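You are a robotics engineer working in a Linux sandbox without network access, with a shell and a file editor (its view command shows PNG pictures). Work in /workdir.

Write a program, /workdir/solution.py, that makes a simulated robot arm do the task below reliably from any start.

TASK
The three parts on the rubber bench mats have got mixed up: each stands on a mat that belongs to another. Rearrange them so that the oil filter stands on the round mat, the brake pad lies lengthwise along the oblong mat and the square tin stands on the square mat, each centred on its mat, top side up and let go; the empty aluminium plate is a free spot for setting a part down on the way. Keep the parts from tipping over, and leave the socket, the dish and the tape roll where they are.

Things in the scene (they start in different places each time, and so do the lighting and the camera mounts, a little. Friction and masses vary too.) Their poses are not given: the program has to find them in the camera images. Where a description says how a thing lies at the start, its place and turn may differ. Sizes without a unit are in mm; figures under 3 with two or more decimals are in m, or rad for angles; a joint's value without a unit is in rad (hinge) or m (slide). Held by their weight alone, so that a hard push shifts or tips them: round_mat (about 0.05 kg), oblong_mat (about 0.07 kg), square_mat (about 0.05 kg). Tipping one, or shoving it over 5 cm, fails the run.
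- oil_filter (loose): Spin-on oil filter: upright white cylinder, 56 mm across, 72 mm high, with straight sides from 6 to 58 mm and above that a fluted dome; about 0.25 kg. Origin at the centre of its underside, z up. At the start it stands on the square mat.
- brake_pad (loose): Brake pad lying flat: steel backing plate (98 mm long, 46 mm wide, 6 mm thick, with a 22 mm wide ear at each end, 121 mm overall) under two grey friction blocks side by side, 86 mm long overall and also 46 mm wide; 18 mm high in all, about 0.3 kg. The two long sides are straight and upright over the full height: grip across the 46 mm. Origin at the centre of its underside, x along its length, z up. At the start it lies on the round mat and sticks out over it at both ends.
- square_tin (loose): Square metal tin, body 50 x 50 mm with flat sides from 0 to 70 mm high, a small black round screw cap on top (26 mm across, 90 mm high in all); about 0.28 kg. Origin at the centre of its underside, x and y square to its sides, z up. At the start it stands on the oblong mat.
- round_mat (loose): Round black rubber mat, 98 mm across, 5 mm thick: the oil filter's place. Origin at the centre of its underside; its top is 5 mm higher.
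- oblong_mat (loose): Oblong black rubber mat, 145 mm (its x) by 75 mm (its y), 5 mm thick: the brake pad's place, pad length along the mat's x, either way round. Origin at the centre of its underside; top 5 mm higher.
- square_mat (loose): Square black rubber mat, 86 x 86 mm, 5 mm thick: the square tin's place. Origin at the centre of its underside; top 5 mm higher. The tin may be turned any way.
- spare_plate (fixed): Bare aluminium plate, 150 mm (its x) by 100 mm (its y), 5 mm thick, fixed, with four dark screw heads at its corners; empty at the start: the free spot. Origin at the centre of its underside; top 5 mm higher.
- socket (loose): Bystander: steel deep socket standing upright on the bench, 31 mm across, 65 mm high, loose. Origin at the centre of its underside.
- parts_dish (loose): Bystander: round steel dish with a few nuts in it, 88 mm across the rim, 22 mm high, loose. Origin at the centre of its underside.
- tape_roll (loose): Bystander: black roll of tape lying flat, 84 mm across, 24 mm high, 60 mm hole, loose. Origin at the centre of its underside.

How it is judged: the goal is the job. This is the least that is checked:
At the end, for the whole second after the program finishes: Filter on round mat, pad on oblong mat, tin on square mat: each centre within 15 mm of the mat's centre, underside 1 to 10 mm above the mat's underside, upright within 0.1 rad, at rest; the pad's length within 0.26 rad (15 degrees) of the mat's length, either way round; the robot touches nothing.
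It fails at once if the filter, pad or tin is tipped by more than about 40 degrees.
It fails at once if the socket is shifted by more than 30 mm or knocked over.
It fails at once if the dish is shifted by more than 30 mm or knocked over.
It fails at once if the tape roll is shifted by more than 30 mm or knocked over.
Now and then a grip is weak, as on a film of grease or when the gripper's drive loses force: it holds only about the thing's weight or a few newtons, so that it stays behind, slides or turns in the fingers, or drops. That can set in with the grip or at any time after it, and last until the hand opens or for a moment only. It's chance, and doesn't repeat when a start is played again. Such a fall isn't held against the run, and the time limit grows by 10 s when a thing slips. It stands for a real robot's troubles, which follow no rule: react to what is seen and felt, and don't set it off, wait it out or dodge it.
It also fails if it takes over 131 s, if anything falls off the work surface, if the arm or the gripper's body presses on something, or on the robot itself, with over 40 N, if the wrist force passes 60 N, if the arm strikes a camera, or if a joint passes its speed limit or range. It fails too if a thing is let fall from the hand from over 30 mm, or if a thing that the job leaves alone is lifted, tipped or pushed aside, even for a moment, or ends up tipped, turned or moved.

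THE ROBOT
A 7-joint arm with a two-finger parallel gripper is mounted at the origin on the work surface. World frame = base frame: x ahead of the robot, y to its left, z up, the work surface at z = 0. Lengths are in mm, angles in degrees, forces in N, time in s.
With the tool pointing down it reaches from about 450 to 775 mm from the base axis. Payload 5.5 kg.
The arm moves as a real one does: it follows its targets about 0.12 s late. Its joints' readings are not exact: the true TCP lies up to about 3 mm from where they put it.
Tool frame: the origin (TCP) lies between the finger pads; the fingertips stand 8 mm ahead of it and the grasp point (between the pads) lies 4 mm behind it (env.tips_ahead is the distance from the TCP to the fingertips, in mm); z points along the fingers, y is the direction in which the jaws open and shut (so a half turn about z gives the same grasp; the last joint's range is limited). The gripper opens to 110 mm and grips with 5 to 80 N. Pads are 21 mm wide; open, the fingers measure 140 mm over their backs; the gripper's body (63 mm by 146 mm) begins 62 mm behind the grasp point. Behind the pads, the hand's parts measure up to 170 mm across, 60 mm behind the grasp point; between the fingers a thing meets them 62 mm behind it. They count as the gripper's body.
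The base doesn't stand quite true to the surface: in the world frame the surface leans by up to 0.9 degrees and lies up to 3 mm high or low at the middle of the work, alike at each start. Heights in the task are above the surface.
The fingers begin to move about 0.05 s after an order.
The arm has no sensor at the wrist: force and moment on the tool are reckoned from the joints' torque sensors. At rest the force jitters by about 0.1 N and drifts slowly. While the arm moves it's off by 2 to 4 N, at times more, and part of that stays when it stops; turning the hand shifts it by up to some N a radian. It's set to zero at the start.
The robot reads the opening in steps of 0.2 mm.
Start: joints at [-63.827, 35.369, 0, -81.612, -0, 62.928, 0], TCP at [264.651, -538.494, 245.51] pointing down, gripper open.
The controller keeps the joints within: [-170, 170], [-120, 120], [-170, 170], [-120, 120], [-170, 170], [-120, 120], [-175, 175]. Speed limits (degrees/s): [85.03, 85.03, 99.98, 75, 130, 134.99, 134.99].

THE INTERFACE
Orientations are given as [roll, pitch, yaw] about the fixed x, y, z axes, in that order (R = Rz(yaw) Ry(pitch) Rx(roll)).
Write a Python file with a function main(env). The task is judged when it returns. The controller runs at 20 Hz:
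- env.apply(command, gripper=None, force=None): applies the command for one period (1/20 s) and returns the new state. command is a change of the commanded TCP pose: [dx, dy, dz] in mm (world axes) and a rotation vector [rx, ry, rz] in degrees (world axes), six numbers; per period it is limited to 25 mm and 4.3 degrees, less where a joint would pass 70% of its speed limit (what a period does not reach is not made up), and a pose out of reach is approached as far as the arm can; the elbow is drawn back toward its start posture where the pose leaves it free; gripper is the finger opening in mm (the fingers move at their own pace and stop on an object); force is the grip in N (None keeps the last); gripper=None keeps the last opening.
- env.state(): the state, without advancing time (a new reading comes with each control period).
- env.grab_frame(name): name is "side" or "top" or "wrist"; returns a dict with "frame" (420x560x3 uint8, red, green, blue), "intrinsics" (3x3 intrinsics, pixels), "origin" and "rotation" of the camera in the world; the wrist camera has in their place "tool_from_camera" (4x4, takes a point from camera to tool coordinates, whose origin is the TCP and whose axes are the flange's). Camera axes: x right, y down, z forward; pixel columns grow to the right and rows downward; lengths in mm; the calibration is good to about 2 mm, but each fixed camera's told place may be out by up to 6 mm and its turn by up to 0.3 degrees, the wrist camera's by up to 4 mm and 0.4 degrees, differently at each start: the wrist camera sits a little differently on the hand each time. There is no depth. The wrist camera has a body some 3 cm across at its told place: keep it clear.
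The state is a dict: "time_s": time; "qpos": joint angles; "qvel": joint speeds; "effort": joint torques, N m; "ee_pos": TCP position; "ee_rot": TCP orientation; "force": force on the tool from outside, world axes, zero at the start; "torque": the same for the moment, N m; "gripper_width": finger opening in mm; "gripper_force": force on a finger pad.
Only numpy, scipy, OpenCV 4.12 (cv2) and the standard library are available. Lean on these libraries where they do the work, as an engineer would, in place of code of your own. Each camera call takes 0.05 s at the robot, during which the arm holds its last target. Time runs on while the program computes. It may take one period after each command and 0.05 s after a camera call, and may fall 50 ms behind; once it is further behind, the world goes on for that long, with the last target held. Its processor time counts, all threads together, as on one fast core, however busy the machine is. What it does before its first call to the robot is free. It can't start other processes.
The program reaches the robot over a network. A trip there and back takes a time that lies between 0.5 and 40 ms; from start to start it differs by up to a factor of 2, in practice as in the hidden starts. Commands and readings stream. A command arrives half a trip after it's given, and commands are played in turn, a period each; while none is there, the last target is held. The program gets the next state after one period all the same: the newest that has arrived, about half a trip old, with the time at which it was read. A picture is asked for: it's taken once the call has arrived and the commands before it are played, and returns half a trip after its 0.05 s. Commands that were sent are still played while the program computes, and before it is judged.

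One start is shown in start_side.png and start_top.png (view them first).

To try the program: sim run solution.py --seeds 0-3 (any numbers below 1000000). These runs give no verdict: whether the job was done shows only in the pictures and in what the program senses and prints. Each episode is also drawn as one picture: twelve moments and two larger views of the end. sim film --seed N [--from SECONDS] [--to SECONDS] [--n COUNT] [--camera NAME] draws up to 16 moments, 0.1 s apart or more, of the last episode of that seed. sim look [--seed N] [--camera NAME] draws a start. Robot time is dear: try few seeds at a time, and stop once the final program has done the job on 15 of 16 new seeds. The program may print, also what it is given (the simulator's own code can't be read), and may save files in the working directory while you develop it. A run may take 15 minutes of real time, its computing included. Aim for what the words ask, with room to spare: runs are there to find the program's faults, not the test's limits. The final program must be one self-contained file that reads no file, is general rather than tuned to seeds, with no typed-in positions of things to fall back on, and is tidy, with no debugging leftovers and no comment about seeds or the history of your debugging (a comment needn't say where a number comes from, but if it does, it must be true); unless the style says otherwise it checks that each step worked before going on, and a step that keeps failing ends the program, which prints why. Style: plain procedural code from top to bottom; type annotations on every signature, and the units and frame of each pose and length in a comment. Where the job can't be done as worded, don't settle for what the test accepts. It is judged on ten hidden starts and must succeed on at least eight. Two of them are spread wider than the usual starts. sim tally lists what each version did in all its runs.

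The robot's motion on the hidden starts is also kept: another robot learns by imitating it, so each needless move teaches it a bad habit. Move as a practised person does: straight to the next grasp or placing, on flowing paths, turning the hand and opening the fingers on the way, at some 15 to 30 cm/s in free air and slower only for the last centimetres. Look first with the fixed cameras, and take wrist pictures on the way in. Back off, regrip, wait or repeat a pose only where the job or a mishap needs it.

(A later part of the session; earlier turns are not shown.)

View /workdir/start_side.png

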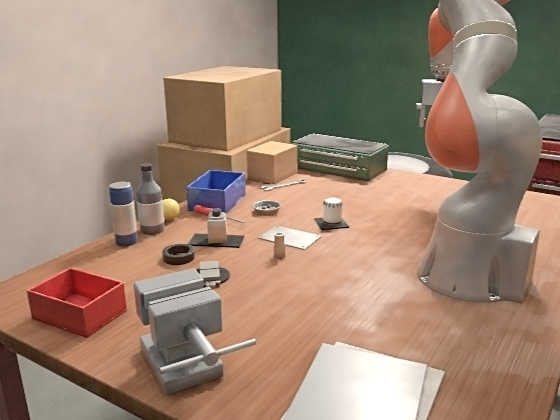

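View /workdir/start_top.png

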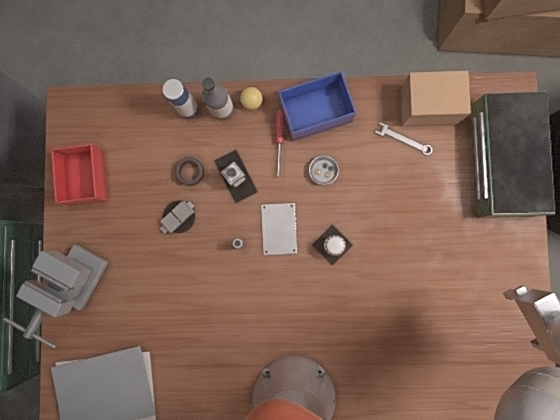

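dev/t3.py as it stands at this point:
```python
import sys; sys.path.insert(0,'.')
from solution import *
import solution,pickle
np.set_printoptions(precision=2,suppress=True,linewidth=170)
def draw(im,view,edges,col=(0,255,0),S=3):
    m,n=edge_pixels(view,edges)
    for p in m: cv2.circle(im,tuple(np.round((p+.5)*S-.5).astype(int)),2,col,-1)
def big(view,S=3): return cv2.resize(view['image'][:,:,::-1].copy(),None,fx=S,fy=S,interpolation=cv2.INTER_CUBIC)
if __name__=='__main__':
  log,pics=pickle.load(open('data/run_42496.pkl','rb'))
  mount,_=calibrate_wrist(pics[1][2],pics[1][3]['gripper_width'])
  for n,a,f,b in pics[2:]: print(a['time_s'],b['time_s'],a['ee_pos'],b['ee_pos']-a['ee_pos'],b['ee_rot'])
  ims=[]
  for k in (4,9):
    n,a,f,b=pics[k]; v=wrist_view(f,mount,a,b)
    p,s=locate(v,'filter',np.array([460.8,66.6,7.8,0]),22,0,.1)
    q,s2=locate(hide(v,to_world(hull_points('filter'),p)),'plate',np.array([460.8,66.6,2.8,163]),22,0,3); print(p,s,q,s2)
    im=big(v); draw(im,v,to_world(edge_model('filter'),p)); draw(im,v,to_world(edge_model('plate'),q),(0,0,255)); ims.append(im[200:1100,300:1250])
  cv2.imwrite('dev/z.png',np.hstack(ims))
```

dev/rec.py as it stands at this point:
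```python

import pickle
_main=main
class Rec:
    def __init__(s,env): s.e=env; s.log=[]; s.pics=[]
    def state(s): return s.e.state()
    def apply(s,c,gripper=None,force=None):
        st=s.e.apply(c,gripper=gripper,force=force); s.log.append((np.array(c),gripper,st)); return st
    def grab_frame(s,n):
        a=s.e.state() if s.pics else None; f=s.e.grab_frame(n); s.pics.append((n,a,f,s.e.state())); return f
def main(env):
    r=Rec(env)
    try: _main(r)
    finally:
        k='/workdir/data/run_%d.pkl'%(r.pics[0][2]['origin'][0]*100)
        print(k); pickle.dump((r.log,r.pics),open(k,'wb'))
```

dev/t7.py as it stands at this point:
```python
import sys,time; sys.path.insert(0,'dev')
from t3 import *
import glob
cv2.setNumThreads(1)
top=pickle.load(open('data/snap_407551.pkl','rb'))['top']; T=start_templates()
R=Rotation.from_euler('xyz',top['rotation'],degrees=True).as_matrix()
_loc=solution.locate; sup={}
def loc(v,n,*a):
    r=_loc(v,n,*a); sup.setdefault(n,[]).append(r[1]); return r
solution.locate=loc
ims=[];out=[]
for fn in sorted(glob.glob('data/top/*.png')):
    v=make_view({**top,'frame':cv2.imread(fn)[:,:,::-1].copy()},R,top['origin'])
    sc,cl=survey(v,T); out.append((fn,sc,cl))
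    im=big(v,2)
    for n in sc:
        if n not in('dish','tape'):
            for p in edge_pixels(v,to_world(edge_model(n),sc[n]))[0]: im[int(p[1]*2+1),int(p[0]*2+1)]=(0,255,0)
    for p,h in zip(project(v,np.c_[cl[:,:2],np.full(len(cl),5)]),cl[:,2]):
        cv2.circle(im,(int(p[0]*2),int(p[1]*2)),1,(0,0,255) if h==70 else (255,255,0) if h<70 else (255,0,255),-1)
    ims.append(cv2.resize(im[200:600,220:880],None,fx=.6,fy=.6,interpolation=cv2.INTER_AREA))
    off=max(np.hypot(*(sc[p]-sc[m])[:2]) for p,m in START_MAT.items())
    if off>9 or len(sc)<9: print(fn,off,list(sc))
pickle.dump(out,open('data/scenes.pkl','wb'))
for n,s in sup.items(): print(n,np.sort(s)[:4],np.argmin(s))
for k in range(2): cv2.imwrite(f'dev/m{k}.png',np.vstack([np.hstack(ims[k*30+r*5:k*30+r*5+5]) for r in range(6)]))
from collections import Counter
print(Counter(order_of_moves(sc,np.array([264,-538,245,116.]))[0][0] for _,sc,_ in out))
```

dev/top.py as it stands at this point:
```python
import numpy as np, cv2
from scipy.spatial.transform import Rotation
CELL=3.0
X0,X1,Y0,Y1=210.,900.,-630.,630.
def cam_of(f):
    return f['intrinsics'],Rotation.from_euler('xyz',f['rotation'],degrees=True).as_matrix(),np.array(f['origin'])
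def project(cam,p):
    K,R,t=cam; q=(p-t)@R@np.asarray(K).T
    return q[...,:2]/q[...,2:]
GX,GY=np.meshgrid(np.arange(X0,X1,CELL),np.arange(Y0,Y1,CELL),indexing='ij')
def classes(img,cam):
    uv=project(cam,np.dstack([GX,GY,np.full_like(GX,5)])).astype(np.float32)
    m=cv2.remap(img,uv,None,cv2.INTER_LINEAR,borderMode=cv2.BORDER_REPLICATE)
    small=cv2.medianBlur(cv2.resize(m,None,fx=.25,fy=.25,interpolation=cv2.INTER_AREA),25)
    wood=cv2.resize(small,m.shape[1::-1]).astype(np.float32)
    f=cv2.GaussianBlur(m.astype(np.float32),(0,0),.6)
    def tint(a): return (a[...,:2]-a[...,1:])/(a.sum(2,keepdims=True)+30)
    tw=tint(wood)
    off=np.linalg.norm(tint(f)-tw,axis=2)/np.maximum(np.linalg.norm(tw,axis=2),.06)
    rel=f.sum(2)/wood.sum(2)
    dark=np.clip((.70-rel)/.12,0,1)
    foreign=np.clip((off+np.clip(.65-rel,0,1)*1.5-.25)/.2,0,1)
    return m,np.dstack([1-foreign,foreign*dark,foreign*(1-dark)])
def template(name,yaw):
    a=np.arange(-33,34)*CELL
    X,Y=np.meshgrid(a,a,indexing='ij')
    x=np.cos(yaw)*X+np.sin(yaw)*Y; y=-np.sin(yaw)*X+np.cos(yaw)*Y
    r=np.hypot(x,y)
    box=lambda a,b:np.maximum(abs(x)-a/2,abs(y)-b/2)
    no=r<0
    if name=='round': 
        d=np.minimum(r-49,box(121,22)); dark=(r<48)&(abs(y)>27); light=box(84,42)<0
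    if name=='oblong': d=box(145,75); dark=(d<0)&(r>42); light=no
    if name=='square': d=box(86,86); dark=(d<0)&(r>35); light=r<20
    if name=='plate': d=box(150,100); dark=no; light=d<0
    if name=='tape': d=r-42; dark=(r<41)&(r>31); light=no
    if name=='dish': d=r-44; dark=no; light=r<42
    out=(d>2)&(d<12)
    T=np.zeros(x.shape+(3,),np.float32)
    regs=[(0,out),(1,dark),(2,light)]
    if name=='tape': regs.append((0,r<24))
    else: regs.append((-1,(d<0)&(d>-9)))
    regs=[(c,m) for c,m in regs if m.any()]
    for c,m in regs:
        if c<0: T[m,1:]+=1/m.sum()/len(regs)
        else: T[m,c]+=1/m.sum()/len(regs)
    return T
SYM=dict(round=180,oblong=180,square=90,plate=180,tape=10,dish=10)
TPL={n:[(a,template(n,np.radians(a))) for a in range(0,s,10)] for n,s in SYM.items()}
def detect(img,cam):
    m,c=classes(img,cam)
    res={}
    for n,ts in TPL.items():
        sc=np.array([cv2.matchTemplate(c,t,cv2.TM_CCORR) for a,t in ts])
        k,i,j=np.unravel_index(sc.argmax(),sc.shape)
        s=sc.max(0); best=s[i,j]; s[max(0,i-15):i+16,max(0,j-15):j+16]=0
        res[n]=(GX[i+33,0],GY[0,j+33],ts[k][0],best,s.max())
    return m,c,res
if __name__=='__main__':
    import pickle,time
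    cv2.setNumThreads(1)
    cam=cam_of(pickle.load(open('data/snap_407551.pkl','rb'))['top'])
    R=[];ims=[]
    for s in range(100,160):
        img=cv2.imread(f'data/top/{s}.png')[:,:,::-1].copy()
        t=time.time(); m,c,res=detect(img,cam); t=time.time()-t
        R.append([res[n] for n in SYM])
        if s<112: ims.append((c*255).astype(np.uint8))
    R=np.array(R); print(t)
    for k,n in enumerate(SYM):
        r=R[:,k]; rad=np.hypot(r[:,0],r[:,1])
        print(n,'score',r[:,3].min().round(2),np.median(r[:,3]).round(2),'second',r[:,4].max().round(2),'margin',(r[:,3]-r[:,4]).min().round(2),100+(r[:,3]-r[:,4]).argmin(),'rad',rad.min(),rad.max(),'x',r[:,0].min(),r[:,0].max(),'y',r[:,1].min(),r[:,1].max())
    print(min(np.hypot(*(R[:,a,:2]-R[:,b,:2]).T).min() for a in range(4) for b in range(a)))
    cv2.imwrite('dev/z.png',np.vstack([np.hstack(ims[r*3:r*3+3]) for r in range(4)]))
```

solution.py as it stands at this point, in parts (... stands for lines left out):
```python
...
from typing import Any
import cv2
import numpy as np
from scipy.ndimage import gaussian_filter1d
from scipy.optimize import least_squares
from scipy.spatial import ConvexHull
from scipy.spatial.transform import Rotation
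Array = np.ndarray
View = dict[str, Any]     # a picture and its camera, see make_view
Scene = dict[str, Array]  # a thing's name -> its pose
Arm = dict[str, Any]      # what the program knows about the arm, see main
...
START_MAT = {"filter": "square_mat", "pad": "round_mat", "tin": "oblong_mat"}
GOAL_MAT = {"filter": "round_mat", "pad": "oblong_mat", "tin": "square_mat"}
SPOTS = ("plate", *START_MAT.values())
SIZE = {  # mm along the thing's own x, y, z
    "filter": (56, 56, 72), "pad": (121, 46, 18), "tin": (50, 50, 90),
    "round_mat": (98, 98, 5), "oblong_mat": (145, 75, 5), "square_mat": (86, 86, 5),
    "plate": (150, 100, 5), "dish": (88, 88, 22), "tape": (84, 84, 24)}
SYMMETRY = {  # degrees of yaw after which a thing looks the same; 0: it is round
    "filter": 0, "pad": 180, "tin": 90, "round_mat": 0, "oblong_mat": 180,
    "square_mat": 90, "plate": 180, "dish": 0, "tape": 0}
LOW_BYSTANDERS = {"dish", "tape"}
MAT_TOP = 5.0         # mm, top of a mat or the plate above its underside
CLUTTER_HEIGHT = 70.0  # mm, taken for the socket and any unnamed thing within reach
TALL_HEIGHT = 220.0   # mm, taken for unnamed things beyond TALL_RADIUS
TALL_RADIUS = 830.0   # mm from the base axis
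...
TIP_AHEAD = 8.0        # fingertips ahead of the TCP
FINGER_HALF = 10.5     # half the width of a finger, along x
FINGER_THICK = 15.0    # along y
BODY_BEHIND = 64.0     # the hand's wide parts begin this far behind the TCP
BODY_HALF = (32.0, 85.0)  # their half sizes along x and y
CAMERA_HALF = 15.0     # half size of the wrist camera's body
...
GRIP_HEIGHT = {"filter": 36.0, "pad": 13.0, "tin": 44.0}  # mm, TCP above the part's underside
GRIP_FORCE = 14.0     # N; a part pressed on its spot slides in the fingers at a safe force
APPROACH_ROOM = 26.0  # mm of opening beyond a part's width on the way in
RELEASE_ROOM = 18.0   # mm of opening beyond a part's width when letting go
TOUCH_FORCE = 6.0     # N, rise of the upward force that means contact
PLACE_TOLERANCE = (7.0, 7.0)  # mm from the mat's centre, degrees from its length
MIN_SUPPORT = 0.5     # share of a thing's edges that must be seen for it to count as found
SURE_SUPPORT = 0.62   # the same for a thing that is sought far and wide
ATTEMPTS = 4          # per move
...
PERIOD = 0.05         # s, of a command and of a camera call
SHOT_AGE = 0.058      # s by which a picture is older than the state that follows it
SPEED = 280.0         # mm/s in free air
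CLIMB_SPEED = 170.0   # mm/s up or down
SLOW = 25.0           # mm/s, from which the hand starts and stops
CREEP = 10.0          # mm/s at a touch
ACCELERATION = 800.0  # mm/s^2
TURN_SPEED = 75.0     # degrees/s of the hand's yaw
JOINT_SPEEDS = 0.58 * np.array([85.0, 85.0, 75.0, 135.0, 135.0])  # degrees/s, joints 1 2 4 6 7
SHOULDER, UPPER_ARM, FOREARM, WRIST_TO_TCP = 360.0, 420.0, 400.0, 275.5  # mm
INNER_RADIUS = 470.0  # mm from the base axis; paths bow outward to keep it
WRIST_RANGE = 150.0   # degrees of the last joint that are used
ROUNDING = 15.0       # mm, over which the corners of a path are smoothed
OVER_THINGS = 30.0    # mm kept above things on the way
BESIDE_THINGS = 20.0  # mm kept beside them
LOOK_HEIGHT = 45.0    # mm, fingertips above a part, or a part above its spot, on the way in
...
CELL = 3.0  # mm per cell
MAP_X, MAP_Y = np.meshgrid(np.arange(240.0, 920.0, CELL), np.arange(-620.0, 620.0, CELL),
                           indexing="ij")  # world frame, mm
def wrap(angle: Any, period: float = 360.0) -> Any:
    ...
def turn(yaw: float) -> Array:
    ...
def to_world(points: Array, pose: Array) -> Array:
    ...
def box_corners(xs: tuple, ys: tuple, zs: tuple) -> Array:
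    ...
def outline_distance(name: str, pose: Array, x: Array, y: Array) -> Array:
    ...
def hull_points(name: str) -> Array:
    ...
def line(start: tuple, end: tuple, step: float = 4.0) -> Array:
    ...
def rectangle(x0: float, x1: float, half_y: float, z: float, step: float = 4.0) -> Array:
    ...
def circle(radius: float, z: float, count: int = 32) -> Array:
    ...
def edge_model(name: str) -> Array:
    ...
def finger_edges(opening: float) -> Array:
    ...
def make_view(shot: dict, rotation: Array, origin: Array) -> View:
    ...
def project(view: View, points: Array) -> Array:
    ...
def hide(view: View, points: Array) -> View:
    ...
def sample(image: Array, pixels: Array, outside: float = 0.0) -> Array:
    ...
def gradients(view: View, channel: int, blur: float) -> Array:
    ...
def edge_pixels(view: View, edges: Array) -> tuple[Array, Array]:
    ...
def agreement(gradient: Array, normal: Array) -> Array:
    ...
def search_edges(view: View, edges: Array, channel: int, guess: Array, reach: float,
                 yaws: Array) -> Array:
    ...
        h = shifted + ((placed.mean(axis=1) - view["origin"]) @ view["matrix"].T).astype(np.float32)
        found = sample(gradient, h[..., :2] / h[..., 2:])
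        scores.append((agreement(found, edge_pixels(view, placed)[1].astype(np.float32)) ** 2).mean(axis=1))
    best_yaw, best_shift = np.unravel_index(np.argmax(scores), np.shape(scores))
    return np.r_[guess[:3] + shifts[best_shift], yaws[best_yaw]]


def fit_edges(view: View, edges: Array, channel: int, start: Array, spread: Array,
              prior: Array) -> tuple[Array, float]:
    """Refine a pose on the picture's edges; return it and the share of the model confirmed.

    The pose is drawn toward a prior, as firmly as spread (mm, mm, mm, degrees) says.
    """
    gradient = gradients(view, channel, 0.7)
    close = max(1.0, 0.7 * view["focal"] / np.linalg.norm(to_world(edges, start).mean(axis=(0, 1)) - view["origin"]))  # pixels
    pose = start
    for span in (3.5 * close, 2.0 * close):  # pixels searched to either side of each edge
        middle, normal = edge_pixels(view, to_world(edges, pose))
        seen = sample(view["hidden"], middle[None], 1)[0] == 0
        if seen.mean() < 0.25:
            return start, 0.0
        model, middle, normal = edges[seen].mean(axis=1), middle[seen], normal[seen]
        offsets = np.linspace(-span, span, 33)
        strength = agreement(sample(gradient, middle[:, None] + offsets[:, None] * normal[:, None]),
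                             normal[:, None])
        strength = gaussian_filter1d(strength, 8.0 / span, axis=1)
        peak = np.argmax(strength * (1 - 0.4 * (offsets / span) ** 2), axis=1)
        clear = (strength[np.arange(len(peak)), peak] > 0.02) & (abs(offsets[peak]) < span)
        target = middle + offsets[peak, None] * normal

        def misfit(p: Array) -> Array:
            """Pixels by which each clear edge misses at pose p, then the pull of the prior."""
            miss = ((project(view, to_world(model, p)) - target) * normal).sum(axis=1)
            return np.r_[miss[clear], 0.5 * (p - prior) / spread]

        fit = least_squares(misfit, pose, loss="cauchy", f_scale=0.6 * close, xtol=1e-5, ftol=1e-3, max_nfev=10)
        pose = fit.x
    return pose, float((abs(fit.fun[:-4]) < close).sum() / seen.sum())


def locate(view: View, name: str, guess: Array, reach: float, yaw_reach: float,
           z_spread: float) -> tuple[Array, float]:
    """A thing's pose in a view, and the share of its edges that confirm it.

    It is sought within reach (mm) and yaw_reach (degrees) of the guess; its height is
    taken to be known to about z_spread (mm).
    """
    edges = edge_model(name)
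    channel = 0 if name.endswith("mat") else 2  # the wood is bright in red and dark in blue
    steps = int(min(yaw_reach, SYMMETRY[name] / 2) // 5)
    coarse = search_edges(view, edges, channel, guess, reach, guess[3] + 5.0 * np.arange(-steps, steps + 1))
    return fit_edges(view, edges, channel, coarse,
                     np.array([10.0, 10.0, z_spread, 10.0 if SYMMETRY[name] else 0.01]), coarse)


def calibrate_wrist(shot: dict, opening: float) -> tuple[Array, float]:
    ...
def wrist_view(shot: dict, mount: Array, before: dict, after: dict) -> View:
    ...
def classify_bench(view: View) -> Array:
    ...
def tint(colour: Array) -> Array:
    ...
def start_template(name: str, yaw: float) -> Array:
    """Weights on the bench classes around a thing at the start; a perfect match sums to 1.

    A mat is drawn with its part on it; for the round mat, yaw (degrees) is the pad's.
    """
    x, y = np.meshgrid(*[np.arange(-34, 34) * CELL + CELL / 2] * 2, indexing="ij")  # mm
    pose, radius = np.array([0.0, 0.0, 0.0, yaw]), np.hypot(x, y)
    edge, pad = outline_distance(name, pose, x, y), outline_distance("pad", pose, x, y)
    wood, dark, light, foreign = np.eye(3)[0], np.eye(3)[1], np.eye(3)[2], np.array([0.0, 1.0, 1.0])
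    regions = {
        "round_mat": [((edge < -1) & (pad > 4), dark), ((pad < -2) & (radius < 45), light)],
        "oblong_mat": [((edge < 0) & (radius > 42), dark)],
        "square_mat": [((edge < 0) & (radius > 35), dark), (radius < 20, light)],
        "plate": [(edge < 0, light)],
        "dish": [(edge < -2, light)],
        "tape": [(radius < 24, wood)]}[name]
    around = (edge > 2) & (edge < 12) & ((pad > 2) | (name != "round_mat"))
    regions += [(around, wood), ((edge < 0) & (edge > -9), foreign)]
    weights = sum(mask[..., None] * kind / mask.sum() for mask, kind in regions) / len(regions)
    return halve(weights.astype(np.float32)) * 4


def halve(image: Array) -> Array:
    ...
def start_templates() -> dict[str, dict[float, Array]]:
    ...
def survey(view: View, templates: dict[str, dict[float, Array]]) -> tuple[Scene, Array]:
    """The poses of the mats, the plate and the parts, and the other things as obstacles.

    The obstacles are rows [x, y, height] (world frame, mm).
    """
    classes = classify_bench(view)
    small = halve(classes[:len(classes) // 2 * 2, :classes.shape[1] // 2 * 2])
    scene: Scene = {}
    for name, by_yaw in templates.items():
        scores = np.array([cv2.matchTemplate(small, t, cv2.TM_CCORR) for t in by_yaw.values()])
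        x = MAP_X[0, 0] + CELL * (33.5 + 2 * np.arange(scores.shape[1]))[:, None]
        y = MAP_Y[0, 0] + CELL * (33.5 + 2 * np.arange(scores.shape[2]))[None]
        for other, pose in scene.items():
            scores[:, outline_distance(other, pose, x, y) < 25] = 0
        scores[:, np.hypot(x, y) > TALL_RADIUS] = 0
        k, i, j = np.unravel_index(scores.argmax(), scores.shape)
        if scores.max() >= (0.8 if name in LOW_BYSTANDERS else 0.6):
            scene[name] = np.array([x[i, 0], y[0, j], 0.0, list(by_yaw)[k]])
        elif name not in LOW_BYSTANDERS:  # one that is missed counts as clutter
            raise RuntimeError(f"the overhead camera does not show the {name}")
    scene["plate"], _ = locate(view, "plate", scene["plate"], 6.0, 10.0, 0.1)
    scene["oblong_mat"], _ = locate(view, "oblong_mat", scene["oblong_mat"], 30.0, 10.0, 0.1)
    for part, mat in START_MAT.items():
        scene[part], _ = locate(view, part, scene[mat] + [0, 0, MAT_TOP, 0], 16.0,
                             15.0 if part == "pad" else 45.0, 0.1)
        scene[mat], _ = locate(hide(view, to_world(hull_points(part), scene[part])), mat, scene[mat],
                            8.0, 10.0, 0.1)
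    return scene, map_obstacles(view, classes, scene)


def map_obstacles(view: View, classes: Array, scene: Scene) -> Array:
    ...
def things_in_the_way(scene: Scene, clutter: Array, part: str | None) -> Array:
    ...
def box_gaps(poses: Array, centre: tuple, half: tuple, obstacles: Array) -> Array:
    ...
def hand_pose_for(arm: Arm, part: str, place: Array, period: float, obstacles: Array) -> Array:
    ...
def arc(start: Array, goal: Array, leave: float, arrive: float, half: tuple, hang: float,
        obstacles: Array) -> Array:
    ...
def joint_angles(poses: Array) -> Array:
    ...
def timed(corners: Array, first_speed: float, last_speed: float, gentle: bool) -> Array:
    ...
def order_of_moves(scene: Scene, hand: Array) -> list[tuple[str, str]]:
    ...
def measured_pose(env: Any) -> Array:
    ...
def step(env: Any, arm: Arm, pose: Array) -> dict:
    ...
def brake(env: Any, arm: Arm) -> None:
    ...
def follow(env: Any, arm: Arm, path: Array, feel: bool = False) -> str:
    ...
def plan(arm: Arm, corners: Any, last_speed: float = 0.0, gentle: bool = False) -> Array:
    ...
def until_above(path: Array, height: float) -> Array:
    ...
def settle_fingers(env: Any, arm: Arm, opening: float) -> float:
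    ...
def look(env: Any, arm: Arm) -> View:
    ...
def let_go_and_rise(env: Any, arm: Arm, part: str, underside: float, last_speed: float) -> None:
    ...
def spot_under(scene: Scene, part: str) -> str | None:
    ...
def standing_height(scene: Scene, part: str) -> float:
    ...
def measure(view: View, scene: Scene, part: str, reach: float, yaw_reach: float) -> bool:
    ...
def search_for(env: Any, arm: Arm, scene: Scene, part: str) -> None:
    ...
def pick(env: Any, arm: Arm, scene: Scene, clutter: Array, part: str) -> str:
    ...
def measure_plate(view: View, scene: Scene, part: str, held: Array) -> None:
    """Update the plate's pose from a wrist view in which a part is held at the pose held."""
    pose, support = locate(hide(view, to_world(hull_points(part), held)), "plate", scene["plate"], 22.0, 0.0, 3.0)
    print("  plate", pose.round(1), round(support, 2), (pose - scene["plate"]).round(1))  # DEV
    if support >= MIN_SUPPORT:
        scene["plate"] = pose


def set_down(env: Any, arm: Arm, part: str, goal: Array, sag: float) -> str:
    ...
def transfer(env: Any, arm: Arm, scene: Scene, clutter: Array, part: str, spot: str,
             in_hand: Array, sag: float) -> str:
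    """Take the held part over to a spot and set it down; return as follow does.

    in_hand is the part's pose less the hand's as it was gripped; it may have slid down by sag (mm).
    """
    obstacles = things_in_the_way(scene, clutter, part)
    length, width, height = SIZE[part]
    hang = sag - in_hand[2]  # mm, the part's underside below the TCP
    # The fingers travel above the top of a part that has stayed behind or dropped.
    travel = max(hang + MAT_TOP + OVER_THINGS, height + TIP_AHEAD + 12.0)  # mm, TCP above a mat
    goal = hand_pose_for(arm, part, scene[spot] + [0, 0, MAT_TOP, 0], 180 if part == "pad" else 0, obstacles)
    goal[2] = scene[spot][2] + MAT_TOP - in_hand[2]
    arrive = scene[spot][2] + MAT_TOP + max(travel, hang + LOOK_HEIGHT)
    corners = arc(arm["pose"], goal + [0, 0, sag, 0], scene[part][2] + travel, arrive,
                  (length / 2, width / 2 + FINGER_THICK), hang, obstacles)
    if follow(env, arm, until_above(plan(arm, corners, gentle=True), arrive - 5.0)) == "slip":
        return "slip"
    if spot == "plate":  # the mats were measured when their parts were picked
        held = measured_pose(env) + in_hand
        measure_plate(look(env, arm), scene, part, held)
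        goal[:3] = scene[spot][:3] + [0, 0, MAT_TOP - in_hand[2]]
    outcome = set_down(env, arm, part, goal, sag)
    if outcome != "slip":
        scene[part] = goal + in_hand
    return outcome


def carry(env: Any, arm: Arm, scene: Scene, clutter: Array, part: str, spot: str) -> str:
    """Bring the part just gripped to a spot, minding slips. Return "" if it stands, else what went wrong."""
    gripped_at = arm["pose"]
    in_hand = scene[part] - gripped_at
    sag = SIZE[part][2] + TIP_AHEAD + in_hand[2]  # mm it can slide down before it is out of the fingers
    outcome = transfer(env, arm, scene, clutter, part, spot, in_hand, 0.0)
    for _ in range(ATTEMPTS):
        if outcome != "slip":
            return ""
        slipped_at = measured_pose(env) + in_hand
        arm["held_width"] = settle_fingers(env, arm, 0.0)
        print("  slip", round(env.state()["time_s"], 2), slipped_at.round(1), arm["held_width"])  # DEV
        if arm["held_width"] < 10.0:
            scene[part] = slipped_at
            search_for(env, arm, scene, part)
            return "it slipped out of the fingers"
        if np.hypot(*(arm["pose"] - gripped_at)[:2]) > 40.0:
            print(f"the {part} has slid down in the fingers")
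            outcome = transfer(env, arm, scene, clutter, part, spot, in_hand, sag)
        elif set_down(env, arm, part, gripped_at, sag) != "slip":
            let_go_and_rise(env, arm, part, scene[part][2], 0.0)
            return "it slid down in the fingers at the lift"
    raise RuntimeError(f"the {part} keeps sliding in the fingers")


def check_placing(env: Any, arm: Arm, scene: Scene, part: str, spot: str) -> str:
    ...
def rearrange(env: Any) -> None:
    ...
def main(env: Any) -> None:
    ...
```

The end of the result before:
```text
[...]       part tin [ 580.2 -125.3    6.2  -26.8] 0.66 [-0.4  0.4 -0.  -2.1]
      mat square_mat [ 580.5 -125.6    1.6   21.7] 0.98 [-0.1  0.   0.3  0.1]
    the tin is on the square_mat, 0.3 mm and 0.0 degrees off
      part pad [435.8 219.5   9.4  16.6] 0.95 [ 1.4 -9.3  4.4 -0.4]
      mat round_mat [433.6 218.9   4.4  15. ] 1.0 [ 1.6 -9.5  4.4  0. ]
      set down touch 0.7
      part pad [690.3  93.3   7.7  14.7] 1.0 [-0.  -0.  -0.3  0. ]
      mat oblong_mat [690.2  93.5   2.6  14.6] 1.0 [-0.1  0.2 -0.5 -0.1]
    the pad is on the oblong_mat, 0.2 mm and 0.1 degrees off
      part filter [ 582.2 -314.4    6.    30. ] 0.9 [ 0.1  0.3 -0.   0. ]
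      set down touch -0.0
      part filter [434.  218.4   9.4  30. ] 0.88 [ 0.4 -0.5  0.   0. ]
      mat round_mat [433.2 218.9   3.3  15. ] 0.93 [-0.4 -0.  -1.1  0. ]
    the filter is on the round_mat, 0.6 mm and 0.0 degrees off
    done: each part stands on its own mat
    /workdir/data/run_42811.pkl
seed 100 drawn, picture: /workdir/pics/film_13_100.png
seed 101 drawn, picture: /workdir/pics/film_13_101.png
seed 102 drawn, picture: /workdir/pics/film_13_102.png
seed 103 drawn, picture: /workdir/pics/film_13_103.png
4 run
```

```bash
cd /workdir; python3 - <<'E'
s=open('solution.py').read()
def rep(a,b):
    global s
    assert s.count(a)==1,(a,s.count(a)); s=s.replace(a,b)
a=s.index("        def misfit("); b=s.index("def locate(")
s=s[:a]+'''        known = (view, model[clear], target[clear], normal[clear], close, prior, spread)
        fit = least_squares(misfit, pose, args=known, xtol=1e-5, ftol=1e-3, max_nfev=10)
        pose = fit.x
    return pose, float((abs(fit.fun[:-4]) < np.arctan(2.0)).sum() / seen.sum())


'''+s[b:]
rep('''def fit_edges(''','''def misfit(pose: Array, view: View, model: Array, target: Array, normal: Array, close: float,
           prior: Array, spread: Array) -> Array:
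    """How far model points miss their target pixels at a pose, then how far that is from the prior.

    A miss of more than close (pixels) hardly counts for more, so that stray edges do no harm.
    """
    miss = ((project(view, to_world(model, pose)) - target) * normal).sum(axis=1)
    return np.r_[np.arctan(2 * miss / close), (pose - prior) / spread]


def fit_edges(''')
rep('''    if outcome != "slip":
        scene[part] = goal + in_hand
''','''    if outcome == "touch" and spot == "plate" and abs(arm["pose"][2] - goal[2]) < 5.0:
        scene[spot][2] += arm["pose"][2] - goal[2]  # the touch tells the height better than the picture
    if outcome != "slip":
        scene[part] = np.r_[goal[:2] + in_hand[:2], scene[spot][2] + MAT_TOP, goal[3] + in_hand[3]]
''')
rep('''    pose, support = locate(hide(view, to_world(hull_points(part), held)), "plate", scene["plate"], 22.0, 0.0, 3.0)
''','''    guess = np.r_[scene["plate"][:2], scene[START_MAT[part]][2], scene["plate"][3]]
    pose, support = locate(hide(view, to_world(hull_points(part), held)), "plate", guess, 22.0, 0.0, 2.0)
''')
open('solution.py','w').write(s)
r=open('dev/rec.py').read()
r=r.replace("def main(env):","""CALLS=[]; _locate=locate
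def locate(view,name,guess,*a):
    g=guess.copy(); out=_locate(view,name,guess,*a); CALLS.append((view,name,g,a,(out[0].copy(),out[1]))); return out
def main(env):""").replace("print(k);","print(k); pickle.dump(CALLS,open(k.replace('run_','calls_'),'wb'));")
open('dev/rec.py','w').write(r)
E
cat > dev/t8.py <<'E'
import sys; sys.path.insert(0,'dev')
from t3 import *
top=pickle.load(open('data/snap_407551.pkl','rb'))['top']; T=start_templates()
R=Rotation.from_euler('xyz',top['rotation'],degrees=True).as_matrix(); ims=[]
_loc=solution.locate
def loc(v,n,g,*a):
    r=_loc(v,n,g,*a); print('   ',n,g,r); return r
solution.locate=loc
for s in (116,135,129,141):
    print(s)
    v=make_view({**top,'frame':cv2.imread(f'data/top/{s}.png')[:,:,::-1].copy()},R,top['origin'])
    sc,cl=survey(v,T); im=big(v,6)
    for n in sc:
        if n not in('dish','tape'): draw(im,v,to_world(edge_model(n),sc[n]),S=6)
    row=[]
    for m in START_MAT.values():
        c=(project(v,sc[m][:3])*6).astype(int); row.append(im[c[1]-200:c[1]+200,c[0]-200:c[0]+200])
    ims.append(np.vstack(row))
cv2.imwrite('dev/z.png',np.hstack(ims))
E
python3 dev/t8.py
```

View /workdir/dev/z.png

```text
116
    plate [ 604.5 -285.5    0.   135. ] (array([ 605.95, -286.26,    0.01,  134.31]), 0.9)
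    oblong_mat [718.5 152.5   0.    0. ] (array([723.25, 153.19,   0.01,   5.05]), 0.8295454545454546)
    filter [430.5 392.5   5.   60. ] (array([421.91, 390.96,   5.  ,  60.  ]), 0.9583333333333334)
    square_mat [430.5 392.5   0.   60. ] (array([426.73, 391.12,   0.  ,  61.2 ]), 0.98)
    pad [514.5  -3.5   5.  135. ] (array([512.96,  -1.51,   5.  , 136.7 ]), 0.9069767441860465)
    round_mat [514.5  -3.5   0.  135. ] (array([516.98,  -1.58,   0.  , 135.  ]), 1.0)
    tin [723.25 153.19   5.01   5.05] (array([714.57, 166.09,   5.01,  40.31]), 0.3942307692307692)
    oblong_mat [723.25 153.19   0.01   5.05] (array([717.32, 151.73,   0.01,   4.78]), 0.7972972972972973)
135
    plate [652.5  -9.5   0.    0. ] (array([655.43, -12.23,   0.  ,  -1.77]), 1.0)
    oblong_mat [ 460.5 -285.5    0.     0. ] (array([ 462.69, -282.87,   -0.  ,   -0.1 ]), 0.9659090909090909)
    filter [454.5 -99.5   5.   60. ] (array([ 455.37, -103.49,    5.  ,   60.  ]), 0.6458333333333334)
    square_mat [454.5 -99.5   0.   60. ] (array([ 455.11, -101.55,    0.  ,   58.73]), 1.0)
    pad [556.5 350.5   5.   75. ] (array([552.75, 346.6 ,   5.  ,  80.19]), 0.9651162790697675)
    round_mat [556.5 350.5   0.   75. ] (array([554.71, 346.55,   0.  ,  75.  ]), 1.0)
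    tin [ 462.69 -282.87    5.     -0.1 ] (array([ 446.72, -284.77,    5.  ,    2.87]), 0.7980769230769231)
    oblong_mat [ 462.69 -282.87   -0.     -0.1 ] (array([ 462.72, -282.91,    0.  ,   -0.11]), 1.0)
129
    plate [664.5  50.5   0.    0. ] (array([666.81,  48.94,   0.  ,   1.11]), 1.0)
    oblong_mat [ 418.5 -177.5    0.   165. ] (array([ 418.46, -179.72,   -0.  ,  167.04]), 0.9318181818181818)
    filter [562.5 260.5   5.   45. ] (array([559.36, 259.39,   5.  ,  45.  ]), 0.8333333333333334)
    square_mat [562.5 260.5   0.   45. ] (array([560.29, 257.07,  -0.  ,  43.08]), 1.0)
    pad [514.5  -9.5   5.  135. ] (array([510.52,  -6.49,   5.  , 139.82]), 1.0)
    round_mat [514.5  -9.5   0.  135. ] (array([514.04,  -7.45,  -0.  , 135.  ]), 1.0)
    tin [ 418.46 -179.72    5.    167.04] (array([ 428.96, -182.51,    5.  ,  162.5 ]), 0.7788461538461539)
    oblong_mat [ 418.46 -179.72   -0.    167.04] (array([ 418.5 , -179.69,   -0.01,  167.04]), 1.0)
141
    plate [544.5 254.5   0.  165. ] (array([542.35, 253.48,   0.01, 169.36]), 1.0)
    oblong_mat [ 538.5 -327.5    0.   165. ] (array([ 539.97, -325.13,    0.01,  159.98]), 0.9431818181818182)
    filter [490.5  20.5   5.   75. ] (array([493.07,  24.87,   5.  ,  75.  ]), 0.4375)
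    square_mat [490.5  20.5   0.   75. ] (array([487.28,  21.33,   0.  ,  80.08]), 1.0)
    pad [ 424.5 -123.5    5.     0. ] (array([ 420.53, -124.07,    5.  ,    4.75]), 0.9069767441860465)
    round_mat [ 424.5 -123.5    0.     0. ] (array([ 424.49, -124.02,    0.  ,   -0.  ]), 1.0)
    tin [ 539.97 -325.13    5.01  159.98] (array([ 538.98, -319.53,    5.01,  174.62]), 0.7403846153846154)
    oblong_mat [ 539.97 -325.13    0.01  159.98] (array([ 539.97, -325.1 ,    0.01,  159.9 ]), 1.0)
```

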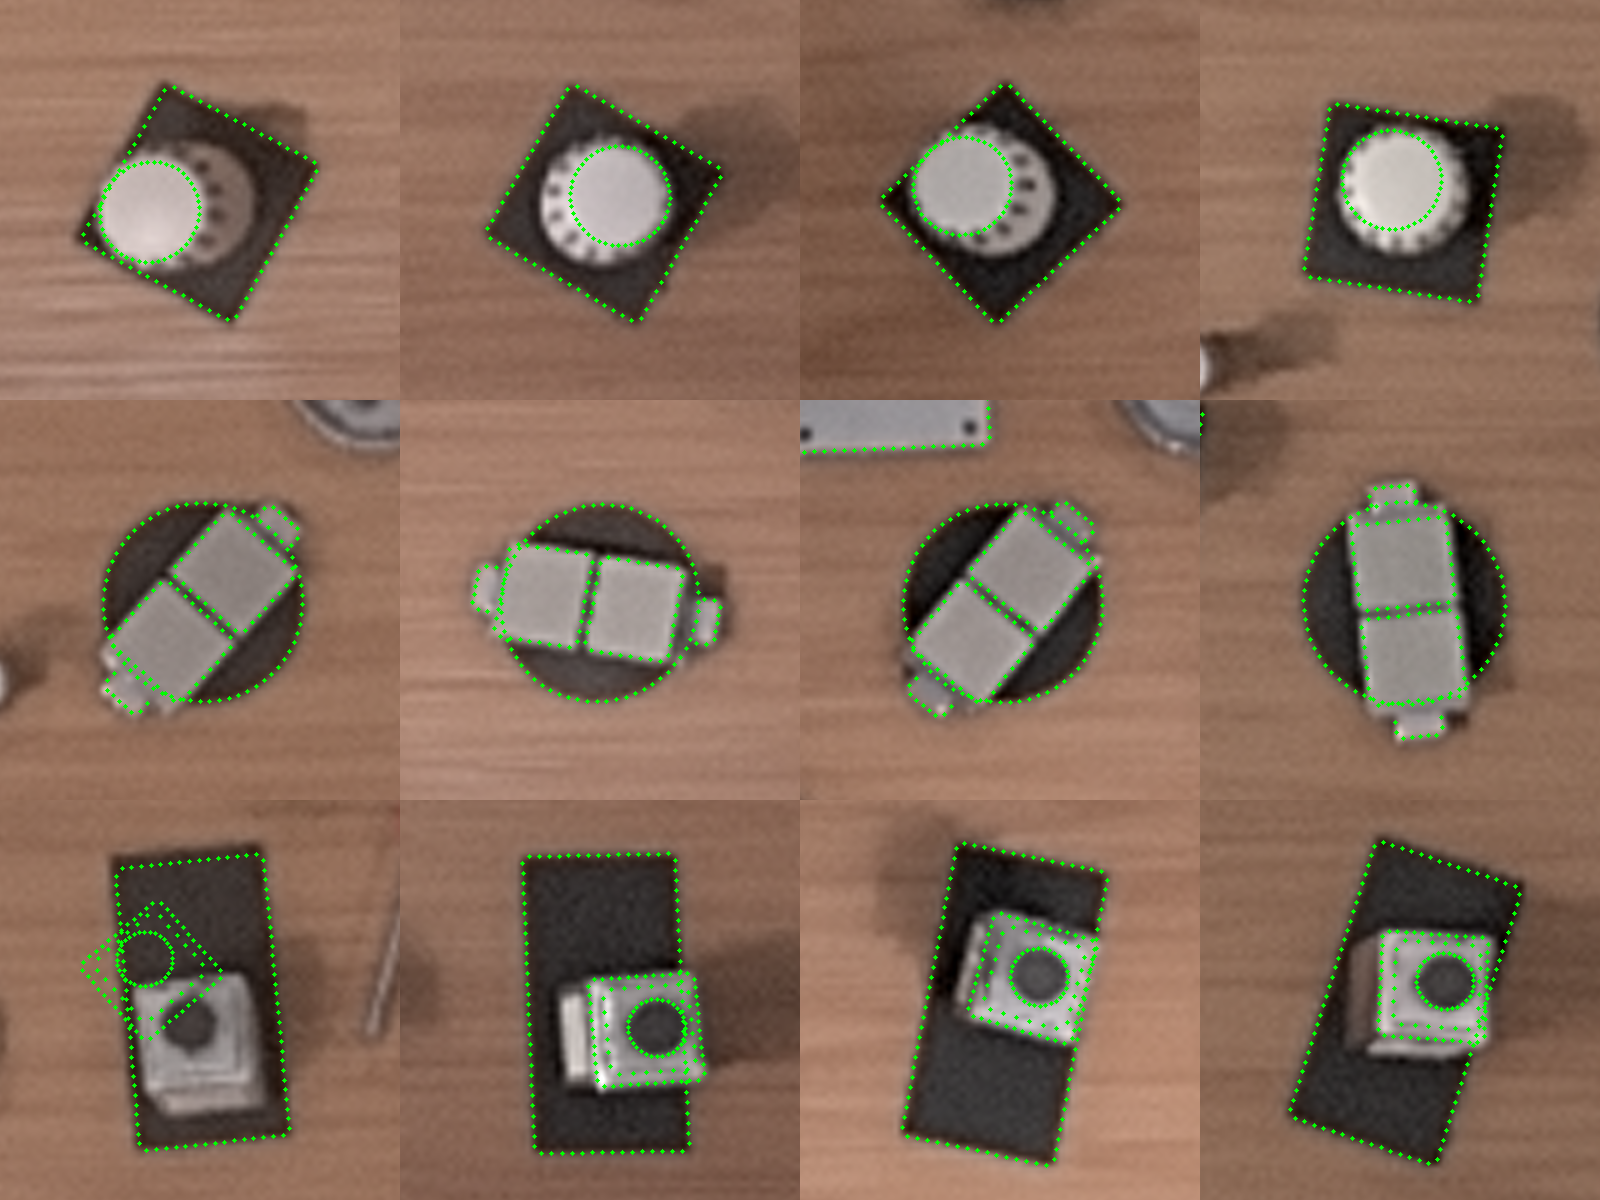

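```bash
cd /workdir; python3 - <<'E'
s=open('solution.py').read()
def rep(a,b):
    global s
    assert s.count(a)==1,(a,s.count(a)); s=s.replace(a,b)
rep('''    scene["oblong_mat"], _ = locate(view, "oblong_mat", scene["oblong_mat"], 30.0, 10.0, 0.1)
''','')
rep('[((edge < 0) & (radius > 42), dark)]','[(edge < 0, dark)]')
a=s.index("        scene[part], _ = locate"); b=s.index("    return scene, map_obstacles")
s=s[:a]+'''        reach = SIZE[mat][0] / 2 - 15.0  # mm; a part need not start in the middle of its mat
        scene[part], _ = locate(view, part, scene[mat] + [0, 0, MAT_TOP, 0], reach,
                                15.0 if part == "pad" else 45.0, 0.1)
        scene[mat], _ = locate(hide(view, to_world(hull_points(part), scene[part])), mat, scene[mat],
                               16.0, 10.0, 0.1)
'''+s[b:]
open('solution.py','w').write(s)
E
for s in $(seq 160 279); do p=$(sim look --seed $s --camera top | awk '{print $2}'); mv $p data/top/$s.png; done
sed -i 's/if off>9 or len(sc)<9: print(fn,off,list(sc))/if off>9: print(fn,[round(float(np.hypot(*(sc[p]-sc[m])[:2]))) for p,m in START_MAT.items()],[round(sup[n][-1],2) for n in START_MAT])/' dev/t7.py; sed -i 's/for k in range(2): cv2.imwrite/for k in range(6): cv2.imwrite/' dev/t7.py; python3 dev/t7.py
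```

```text
data/top/116.png [5, 4, 40] [0.96, 0.91, 0.74]
data/top/129.png [2, 4, 11] [0.83, 1.0, 0.79]
data/top/133.png [4, 1, 9] [0.71, 0.98, 0.8]
data/top/135.png [2, 2, 16] [0.65, 0.97, 0.79]
data/top/167.png [4, 3, 26] [0.62, 0.95, 0.78]
data/top/169.png [2, 2, 19] [0.67, 1.0, 0.73]
data/top/173.png [3, 2, 73] [0.65, 0.92, 0.38]
data/top/181.png [4, 2, 25] [0.73, 0.99, 0.77]
Traceback (most recent call last):
  File "/workdir/dev/t7.py", line 14, in <module>
    sc,cl=survey(v,T); out.append((fn,sc,cl))
          ~~~~~~^^^^^
  File "/workdir/solution.py", line 408, in survey
    raise RuntimeError(f"the overhead camera does not show the {name}")
RuntimeError: the overhead camera does not show the oblong_mat
```

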